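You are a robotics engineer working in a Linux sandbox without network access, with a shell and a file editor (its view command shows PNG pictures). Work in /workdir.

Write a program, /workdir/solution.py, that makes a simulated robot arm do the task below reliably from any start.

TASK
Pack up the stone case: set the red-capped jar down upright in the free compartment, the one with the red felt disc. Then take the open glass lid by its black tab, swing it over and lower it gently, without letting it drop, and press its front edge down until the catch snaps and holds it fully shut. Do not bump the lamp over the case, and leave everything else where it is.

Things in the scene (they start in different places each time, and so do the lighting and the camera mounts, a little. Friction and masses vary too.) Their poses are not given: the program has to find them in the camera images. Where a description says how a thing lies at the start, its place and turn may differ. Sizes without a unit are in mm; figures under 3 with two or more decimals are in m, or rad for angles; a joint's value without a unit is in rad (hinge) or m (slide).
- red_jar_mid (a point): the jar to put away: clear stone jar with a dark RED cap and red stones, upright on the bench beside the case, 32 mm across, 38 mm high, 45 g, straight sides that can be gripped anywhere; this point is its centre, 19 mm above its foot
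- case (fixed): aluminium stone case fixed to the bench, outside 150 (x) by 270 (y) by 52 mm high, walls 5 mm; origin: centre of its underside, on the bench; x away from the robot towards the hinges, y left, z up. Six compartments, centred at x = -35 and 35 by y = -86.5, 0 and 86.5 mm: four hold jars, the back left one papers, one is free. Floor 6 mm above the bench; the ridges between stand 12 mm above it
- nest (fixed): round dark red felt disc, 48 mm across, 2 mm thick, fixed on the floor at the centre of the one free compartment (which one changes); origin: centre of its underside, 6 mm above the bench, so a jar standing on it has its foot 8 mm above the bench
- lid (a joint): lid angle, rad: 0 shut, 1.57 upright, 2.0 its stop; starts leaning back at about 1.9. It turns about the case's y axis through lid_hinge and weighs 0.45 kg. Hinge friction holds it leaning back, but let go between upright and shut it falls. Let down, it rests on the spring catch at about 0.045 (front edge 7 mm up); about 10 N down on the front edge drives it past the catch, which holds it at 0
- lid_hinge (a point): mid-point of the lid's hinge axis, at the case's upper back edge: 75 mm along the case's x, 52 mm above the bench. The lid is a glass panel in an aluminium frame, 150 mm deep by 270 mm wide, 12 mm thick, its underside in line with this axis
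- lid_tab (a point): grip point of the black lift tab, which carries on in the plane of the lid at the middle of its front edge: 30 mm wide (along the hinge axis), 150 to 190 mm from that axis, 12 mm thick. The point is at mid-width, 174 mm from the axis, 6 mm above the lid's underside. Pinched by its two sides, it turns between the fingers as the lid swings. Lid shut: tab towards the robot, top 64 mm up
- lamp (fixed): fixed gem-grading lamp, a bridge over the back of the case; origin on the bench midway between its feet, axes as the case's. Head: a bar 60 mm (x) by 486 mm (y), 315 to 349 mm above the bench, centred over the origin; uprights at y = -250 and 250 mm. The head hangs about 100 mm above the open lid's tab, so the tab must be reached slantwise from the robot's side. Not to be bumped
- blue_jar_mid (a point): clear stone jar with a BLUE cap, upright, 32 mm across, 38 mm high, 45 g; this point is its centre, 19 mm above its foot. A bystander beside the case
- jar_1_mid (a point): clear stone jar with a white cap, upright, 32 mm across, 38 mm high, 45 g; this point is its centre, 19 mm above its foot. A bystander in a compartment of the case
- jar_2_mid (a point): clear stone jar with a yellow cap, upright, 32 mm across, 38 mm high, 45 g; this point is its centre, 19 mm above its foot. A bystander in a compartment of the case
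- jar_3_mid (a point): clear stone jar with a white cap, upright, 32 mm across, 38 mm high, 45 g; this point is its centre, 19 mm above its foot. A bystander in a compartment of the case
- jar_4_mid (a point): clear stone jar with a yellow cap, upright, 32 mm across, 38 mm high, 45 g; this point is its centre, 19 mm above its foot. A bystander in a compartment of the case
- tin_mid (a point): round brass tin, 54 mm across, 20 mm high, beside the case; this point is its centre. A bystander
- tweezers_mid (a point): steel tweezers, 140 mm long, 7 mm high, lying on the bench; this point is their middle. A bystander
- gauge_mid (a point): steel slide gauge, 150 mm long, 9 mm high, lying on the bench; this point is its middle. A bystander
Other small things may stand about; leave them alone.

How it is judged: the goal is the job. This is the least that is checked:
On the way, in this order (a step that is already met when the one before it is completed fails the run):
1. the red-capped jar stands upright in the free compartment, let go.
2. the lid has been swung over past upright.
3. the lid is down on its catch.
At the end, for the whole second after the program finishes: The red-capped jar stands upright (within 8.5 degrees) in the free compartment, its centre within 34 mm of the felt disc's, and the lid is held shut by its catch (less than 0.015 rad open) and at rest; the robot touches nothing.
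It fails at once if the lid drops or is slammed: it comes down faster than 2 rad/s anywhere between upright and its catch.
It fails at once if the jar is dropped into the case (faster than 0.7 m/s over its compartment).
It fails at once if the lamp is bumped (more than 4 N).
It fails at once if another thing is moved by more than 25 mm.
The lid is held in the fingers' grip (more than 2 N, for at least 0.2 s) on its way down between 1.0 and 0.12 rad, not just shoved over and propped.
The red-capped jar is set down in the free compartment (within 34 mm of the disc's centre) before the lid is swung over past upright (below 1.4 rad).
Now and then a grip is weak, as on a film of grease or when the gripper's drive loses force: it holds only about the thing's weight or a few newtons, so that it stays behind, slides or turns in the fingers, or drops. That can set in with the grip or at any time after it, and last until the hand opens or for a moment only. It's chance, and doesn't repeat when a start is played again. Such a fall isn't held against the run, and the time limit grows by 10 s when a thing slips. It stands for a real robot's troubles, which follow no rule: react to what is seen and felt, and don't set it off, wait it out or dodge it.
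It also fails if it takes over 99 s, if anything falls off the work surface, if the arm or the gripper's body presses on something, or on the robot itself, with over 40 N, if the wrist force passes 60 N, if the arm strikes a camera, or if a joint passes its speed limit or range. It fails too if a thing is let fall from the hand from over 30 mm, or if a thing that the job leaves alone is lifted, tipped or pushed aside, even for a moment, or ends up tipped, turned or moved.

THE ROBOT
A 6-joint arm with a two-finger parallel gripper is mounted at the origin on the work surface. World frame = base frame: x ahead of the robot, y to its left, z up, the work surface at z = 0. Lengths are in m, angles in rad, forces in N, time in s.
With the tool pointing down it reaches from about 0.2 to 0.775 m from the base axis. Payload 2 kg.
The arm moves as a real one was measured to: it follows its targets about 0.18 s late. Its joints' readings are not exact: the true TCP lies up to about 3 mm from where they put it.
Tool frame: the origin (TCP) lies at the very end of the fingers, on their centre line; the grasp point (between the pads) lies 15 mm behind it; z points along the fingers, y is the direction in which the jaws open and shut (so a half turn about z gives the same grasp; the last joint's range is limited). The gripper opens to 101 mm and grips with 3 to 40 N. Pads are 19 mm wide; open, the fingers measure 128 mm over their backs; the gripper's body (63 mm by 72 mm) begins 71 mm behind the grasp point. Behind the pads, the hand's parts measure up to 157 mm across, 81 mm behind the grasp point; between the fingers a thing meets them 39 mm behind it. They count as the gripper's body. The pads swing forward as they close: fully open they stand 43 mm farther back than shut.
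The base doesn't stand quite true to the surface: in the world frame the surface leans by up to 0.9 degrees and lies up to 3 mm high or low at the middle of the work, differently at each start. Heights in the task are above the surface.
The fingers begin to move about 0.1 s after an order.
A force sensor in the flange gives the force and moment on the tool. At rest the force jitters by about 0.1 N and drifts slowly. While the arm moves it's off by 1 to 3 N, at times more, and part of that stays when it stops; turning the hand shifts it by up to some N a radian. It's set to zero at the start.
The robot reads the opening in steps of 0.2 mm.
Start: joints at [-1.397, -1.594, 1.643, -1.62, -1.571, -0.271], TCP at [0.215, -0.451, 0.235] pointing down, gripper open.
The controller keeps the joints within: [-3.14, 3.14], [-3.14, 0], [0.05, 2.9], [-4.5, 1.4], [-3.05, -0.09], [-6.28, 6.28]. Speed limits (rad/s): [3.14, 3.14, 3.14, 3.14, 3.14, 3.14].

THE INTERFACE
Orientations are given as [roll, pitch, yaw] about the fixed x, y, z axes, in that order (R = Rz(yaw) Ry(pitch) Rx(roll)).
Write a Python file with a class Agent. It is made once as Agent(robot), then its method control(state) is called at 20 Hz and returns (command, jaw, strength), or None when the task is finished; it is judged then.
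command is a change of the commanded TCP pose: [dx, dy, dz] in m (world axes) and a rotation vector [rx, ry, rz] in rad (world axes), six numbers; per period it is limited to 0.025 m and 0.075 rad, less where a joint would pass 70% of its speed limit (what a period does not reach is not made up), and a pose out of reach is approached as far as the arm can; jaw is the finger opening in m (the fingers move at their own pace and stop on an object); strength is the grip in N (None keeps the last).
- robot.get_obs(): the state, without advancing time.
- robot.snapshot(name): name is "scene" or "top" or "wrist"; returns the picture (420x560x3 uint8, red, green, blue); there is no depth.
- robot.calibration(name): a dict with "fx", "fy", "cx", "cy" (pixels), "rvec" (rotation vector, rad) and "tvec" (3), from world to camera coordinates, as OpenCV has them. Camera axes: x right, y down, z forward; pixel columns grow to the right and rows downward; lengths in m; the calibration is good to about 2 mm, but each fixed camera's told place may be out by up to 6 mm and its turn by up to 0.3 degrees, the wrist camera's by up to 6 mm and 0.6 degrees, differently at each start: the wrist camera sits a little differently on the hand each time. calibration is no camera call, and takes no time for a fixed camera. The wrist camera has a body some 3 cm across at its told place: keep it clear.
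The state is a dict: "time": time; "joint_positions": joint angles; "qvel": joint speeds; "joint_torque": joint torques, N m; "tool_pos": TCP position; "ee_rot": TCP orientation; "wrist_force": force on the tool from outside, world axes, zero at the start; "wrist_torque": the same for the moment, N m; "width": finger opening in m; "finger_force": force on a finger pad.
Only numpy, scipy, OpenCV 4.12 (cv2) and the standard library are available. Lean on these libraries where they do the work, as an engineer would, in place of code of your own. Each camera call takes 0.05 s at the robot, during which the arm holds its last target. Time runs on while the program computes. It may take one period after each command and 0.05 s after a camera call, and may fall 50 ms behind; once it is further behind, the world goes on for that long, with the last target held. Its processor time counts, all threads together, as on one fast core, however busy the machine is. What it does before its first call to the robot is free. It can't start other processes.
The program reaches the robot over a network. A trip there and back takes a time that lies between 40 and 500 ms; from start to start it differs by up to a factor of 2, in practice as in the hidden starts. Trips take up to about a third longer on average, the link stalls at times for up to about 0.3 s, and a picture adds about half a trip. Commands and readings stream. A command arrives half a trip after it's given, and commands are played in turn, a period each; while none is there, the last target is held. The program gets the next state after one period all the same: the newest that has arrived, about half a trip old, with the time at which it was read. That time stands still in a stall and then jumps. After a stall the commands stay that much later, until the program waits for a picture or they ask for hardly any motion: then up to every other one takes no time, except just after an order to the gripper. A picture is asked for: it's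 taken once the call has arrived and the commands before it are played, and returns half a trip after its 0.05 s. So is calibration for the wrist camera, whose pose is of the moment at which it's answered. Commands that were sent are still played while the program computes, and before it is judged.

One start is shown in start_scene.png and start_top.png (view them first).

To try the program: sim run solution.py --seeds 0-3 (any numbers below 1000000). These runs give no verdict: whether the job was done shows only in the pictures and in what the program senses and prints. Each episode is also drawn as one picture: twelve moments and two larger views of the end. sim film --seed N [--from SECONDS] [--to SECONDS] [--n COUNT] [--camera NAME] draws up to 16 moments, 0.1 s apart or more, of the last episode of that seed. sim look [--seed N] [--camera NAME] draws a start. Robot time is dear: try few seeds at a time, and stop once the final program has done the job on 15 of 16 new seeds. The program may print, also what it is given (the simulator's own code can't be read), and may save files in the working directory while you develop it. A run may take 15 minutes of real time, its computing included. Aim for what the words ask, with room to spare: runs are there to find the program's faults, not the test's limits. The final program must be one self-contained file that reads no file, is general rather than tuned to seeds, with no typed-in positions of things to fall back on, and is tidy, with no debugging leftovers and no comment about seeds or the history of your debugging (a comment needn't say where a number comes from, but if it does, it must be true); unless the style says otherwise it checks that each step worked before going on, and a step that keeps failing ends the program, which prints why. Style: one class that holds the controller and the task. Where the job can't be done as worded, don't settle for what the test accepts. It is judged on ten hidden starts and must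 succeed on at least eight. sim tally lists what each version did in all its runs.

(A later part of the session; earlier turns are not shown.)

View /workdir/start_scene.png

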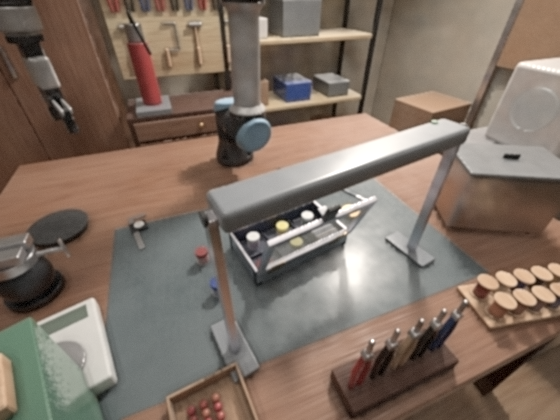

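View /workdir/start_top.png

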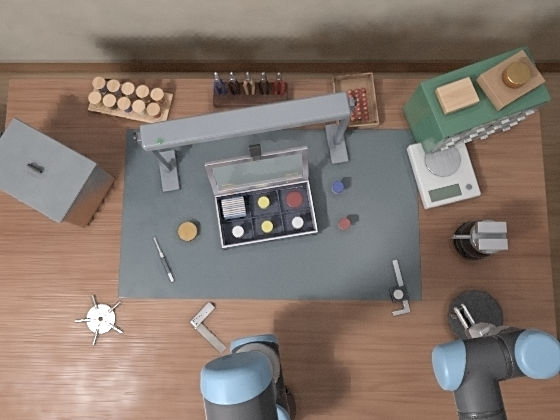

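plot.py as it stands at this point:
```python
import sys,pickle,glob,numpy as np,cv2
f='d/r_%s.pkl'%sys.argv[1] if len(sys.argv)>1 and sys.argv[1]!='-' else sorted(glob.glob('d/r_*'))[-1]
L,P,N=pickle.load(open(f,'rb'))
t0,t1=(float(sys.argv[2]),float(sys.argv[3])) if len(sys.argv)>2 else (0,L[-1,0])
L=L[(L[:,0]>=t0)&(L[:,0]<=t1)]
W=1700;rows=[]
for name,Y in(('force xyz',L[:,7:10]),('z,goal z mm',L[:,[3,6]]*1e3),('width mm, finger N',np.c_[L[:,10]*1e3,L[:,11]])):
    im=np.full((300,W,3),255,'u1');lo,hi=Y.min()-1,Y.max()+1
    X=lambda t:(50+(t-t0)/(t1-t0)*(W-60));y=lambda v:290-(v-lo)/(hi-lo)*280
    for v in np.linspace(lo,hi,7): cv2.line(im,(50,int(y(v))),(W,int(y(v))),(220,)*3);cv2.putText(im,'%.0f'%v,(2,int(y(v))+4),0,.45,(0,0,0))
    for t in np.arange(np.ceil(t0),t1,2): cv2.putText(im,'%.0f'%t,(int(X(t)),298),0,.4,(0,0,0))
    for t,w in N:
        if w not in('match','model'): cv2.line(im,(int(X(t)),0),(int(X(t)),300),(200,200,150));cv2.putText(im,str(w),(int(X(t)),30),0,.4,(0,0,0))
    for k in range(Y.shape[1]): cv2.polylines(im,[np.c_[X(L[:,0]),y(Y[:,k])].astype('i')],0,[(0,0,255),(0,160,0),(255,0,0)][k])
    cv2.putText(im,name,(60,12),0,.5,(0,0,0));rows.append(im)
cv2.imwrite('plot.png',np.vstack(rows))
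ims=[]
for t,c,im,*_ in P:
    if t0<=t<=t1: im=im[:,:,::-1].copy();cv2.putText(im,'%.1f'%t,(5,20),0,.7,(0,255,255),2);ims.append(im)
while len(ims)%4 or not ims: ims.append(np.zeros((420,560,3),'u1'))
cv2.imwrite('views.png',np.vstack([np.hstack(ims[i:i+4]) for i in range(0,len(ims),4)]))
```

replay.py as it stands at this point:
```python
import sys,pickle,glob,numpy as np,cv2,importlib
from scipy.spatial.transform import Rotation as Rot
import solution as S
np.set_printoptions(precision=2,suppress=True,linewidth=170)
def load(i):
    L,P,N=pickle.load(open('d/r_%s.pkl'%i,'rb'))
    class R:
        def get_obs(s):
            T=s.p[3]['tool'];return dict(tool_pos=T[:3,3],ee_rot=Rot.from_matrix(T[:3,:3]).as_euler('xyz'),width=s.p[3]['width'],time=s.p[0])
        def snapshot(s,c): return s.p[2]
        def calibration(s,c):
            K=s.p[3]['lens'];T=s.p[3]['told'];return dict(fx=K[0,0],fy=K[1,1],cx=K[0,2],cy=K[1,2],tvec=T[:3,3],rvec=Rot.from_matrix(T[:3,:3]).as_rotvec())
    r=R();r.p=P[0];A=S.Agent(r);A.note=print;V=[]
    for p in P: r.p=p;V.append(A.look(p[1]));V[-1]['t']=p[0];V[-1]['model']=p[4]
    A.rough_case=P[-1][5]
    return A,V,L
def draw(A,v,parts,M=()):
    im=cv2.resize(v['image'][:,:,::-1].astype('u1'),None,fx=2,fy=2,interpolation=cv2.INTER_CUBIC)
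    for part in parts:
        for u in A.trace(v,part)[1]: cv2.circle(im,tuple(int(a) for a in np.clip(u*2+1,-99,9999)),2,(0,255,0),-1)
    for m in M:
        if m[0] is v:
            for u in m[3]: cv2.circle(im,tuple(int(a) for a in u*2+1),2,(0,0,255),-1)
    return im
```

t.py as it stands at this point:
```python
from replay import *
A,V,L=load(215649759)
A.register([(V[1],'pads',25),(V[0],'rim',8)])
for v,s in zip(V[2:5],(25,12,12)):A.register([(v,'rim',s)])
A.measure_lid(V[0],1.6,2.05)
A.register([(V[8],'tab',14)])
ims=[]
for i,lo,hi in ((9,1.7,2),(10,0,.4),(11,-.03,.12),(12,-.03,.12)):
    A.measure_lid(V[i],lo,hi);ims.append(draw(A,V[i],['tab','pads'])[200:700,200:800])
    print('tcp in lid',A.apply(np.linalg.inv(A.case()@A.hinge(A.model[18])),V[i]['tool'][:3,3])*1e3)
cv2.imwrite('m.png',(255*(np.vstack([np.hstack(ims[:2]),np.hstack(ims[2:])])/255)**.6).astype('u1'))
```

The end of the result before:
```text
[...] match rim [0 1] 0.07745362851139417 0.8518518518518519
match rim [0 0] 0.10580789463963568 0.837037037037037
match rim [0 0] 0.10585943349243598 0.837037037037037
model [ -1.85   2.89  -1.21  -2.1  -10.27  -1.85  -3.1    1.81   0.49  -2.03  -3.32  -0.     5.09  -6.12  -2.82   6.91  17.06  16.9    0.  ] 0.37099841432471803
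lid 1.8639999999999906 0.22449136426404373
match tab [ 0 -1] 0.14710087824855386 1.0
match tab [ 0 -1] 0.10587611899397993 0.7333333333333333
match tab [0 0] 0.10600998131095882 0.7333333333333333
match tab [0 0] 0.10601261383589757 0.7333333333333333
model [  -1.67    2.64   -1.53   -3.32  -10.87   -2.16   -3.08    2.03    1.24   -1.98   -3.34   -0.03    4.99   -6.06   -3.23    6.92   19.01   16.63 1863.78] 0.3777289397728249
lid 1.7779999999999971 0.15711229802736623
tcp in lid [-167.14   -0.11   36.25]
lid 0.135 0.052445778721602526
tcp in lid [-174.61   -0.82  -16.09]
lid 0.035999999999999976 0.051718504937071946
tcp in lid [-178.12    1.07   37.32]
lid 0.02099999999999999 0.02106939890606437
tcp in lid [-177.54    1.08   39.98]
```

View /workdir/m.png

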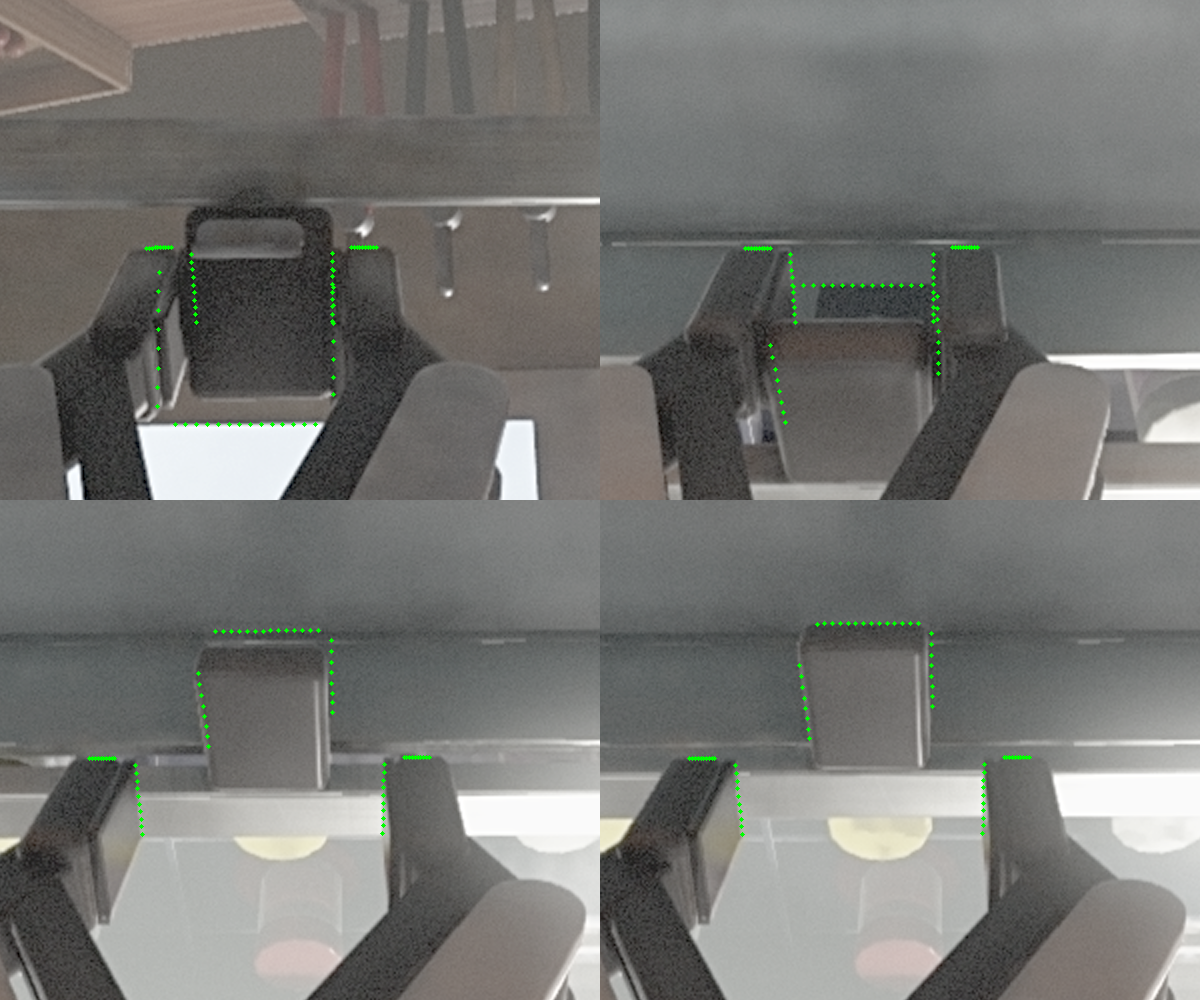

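```bash
cd /workdir; cat > exp1.py <<'E'
_B=Agent
class Agent(_B):
    def task(s):
        yield from s.survey()
        angle = s.model[LID]
        s.jaw = 0.06
        yield from s.move(s.hand((0.0, 0.0, 0.22), 0.7), settle=False)
        yield from s.move(s.tab_hand(angle, 0.06))
        s.register([(s.look("wrist"), "tab", 14)])
        angle = s.model[LID]
        yield from s.move(s.tab_hand(angle, 0.04), settle=False)
        yield from s.move(s.tab_hand(angle), speed=0.06)
        s.look('wrist');s.note('at tab')
        yield from s.set_jaw(0.0, 10)
        s.look('wrist');s.note('grip')
        A=np.linspace(angle,.11,8)
        for a,b in zip(A,A[1:]):
            yield from s.follow(s.tab_hand(a + k * (b-a)) for k in s.ramp(1.0))
            yield from s.settle()
            s.look('wrist');s.look('scene');s.note('%.2f'%b)
        yield from s.creep(s.tab_hand(-0.08), 0.005, 4.5)
        s.note("landed");s.look('wrist')
        yield from s.set_jaw(0.05)
        s.look('wrist')
        yield from s.move(s.hand((-0.1, 0, 0.095), 0.15), settle=False)
        s.jaw=.1
        for p,q in(((-0.1,0.0,0.095),.5),((-0.06,0.0,0.12),0)):
            yield from s.move(s.hand(p,q));s.look('wrist')
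E
cat solution.py exp1.py wrap.py > dev.py; sim run dev.py --seeds 2; python3 plot.py - 11 60
```

View /workdir/plot.png

View /workdir/views.png

```text
seed 2: ran (36.32 s, 0.2 s of it while the program computed)
  peaks (forces smoothed over 0.04 s; joint_speed as a share of its limit): {'wrist_N': 31.54, 'joint_speed': 0.57}
  printed:
    0.2 case 0.749 [ 0.536 -0.006] -0.105
    7.8 model [  1.736   4.01   -2.823  -2.258   1.745   3.884  -0.007   0.105   0.616  -0.2     0.002   0.038  -0.267  -0.066  -0.459  -0.008   0.372 -11.21    0.   ] 0.259
    7.8 model [  1.371   4.612  -2.616   0.916   3.458   4.327   0.19   -2.478   0.404   2.593   0.191  -0.387  -6.754  -0.222  -3.983   2.34    3.023 -16.82    0.   ] 0.251
    7.8 model [  2.373   3.673  -1.347  -4.837  -2.66    6.05    0.364  -3.161   0.444   3.326   0.391  -0.166  -8.649   0.373  -4.082  10.699   3.994 -13.137   0.   ] 0.279
    7.8 model [  1.164   5.189   2.083   2.196   0.282   6.023   0.43   -3.098   0.795   3.234   0.466  -0.222  -8.979   0.416  -0.706   9.82    5.218 -13.881   0.   ] 0.297
    7.8 lid 1.894 0.134
    7.8 match tab [0 0] 0.122 1.0
    7.8 jar [ 0.034 -0.22 ] [-0.035  0.   ]
    9.9 match tab [-2  0] 0.14 0.967
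    9.9 match tab [0 0] 0.137 1.0
    9.9 match tab [0 0] 0.139 1.0
    9.9 model [   0.945    5.335    2.327    2.984    0.965    5.063    0.625   -2.207    2.533    3.439    0.395   -0.013   -8.907    0.423   -0.507   13.091    3.762  -14.426
     1904.562] 0.307
    12.1 at tab
    13.0 grip
    14.8 1.65
    16.7 1.39
    18.7 1.14
    20.7 0.88
    22.6 0.62
    24.4 0.37
    26.3 0.11
    30.3 landed
    log 215867850
seed 2 drawn, picture: /workdir/pics/film_5_2.png
1 run
```

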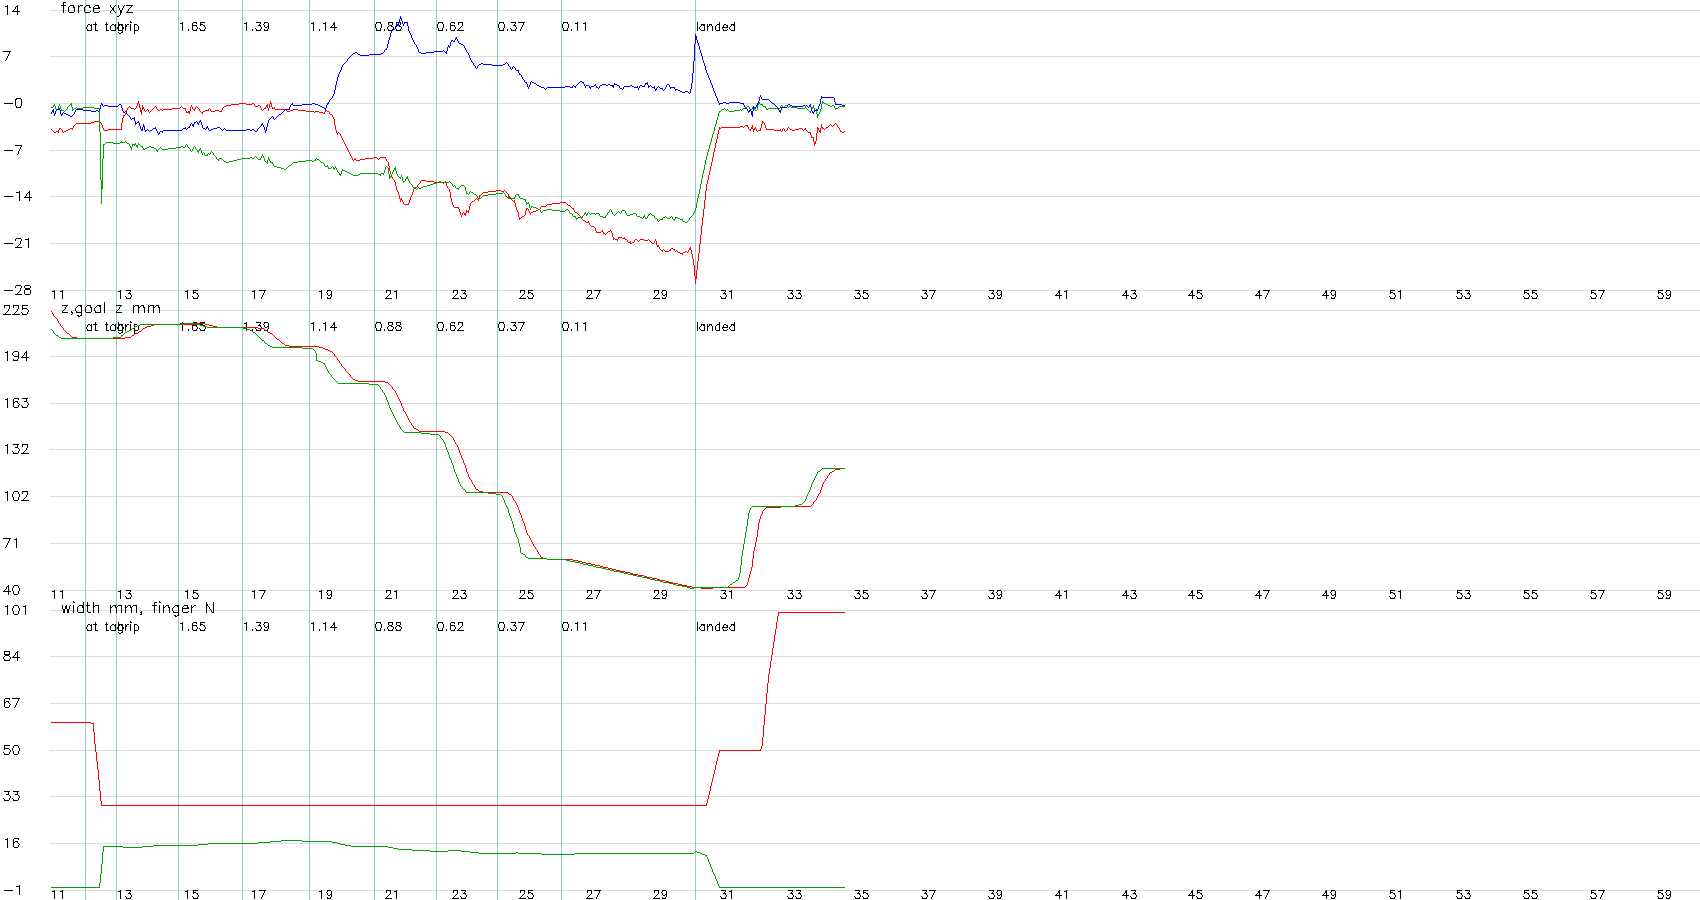

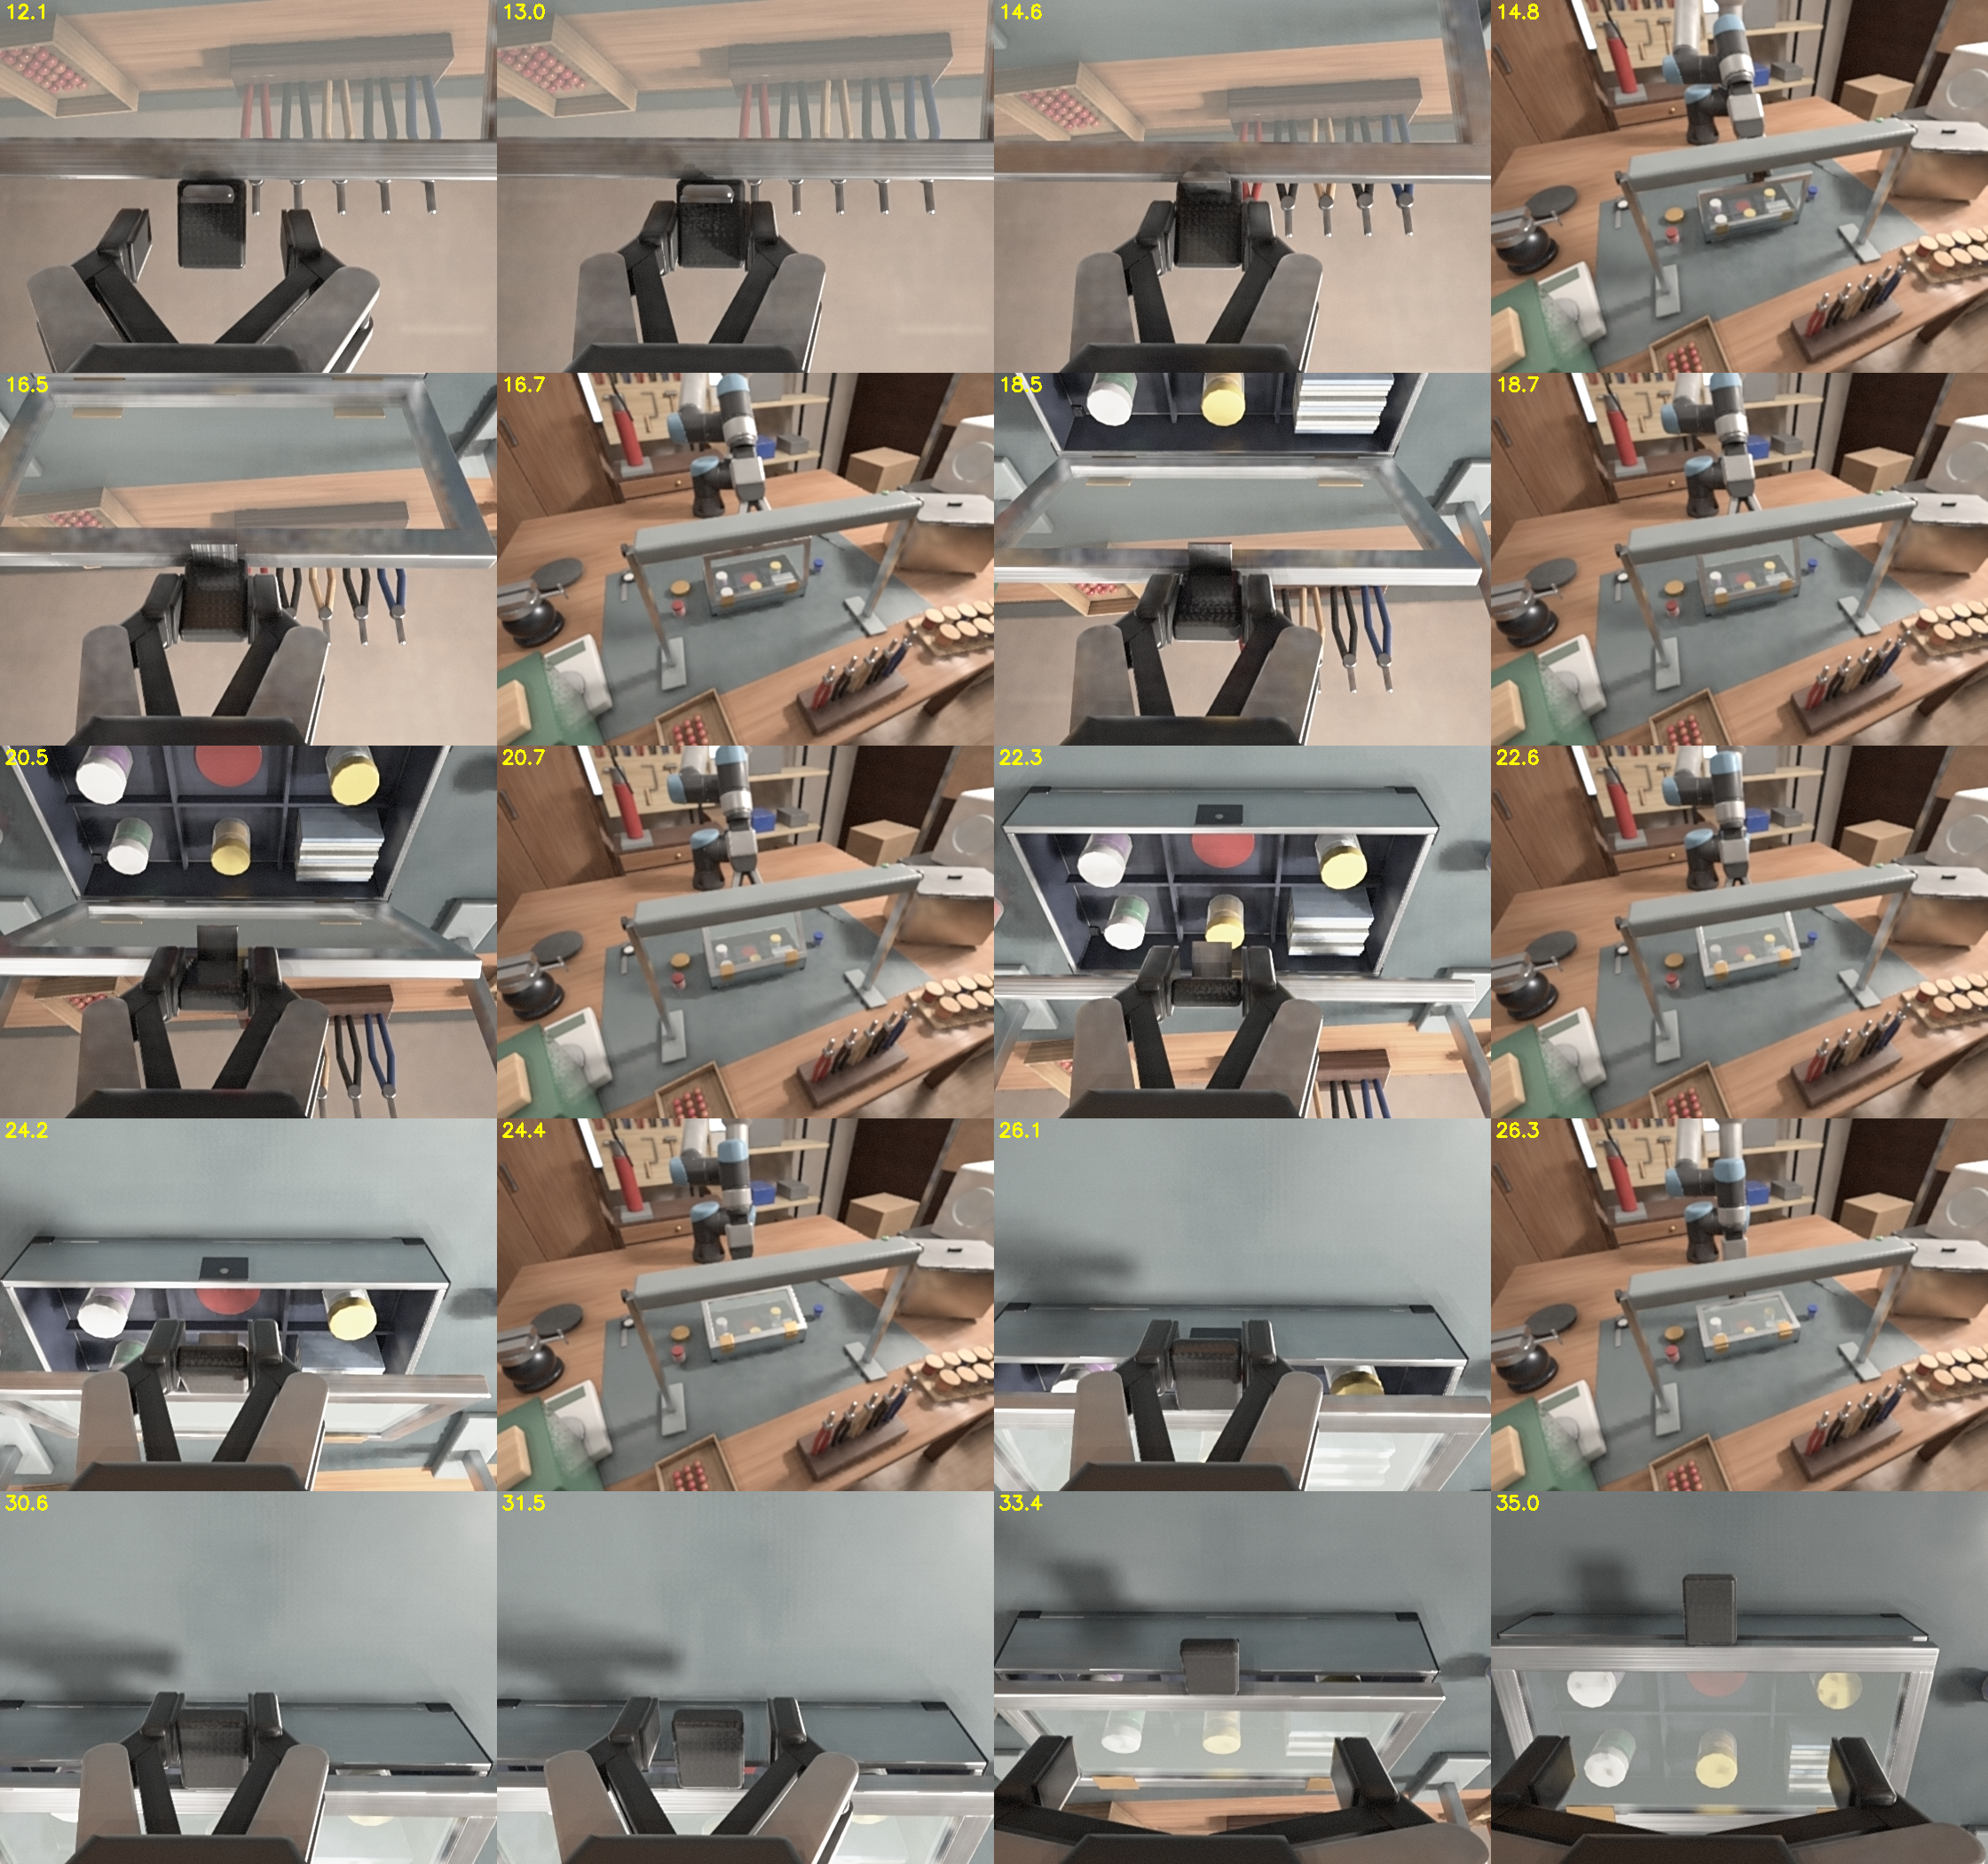

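```bash
cd /workdir; cat > t.py <<'E'
from replay import *
A,V,L=load(215867850)
A.model=V[-1]['model'].copy();ims=[]
W=[v for v in V if v['error']==S.MOUNT]
for v,a in ((W[0],1.9),(W[4],1.9045),(W[5],1.9045),(W[11],.37),(W[15],.045),(W[17],.045)):
    A.model[18]=a
    im=cv2.resize(v['image'][:,:,::-1].astype('u1'),None,fx=4,fy=4,interpolation=cv2.INTER_CUBIC)
    for part in('tab','pads','rim'):
        for u in A.trace(v,part)[1]: cv2.circle(im,tuple(int(a) for a in np.clip(u*4+2,-99,9999)),1,(0,255,0),-1)
    y=300 if a==.045 and v is W[17] else 520
    ims.append(im[y:y+720,560:1360])
    print('tcp in lid',A.apply(np.linalg.inv(A.case()@A.hinge(A.model[18])),v['tool'][:3,3])*1e3)
cv2.imwrite('m.png',(255*(np.vstack([np.hstack(ims[:2]),np.hstack(ims[2:4]),np.hstack(ims[4:])])/255)**.7).astype('u1'))
E
python3 t.py
```

View /workdir/m.png

```text
tcp in lid [ -71.08 -477.5  -375.82]
tcp in lid [-188.66    0.84  -36.44]
tcp in lid [-170.96   -0.     22.3 ]
tcp in lid [-157.09   -1.41   38.11]
tcp in lid [-173.92   -1.74  -18.35]
tcp in lid [-137.94   -0.     61.85]
```

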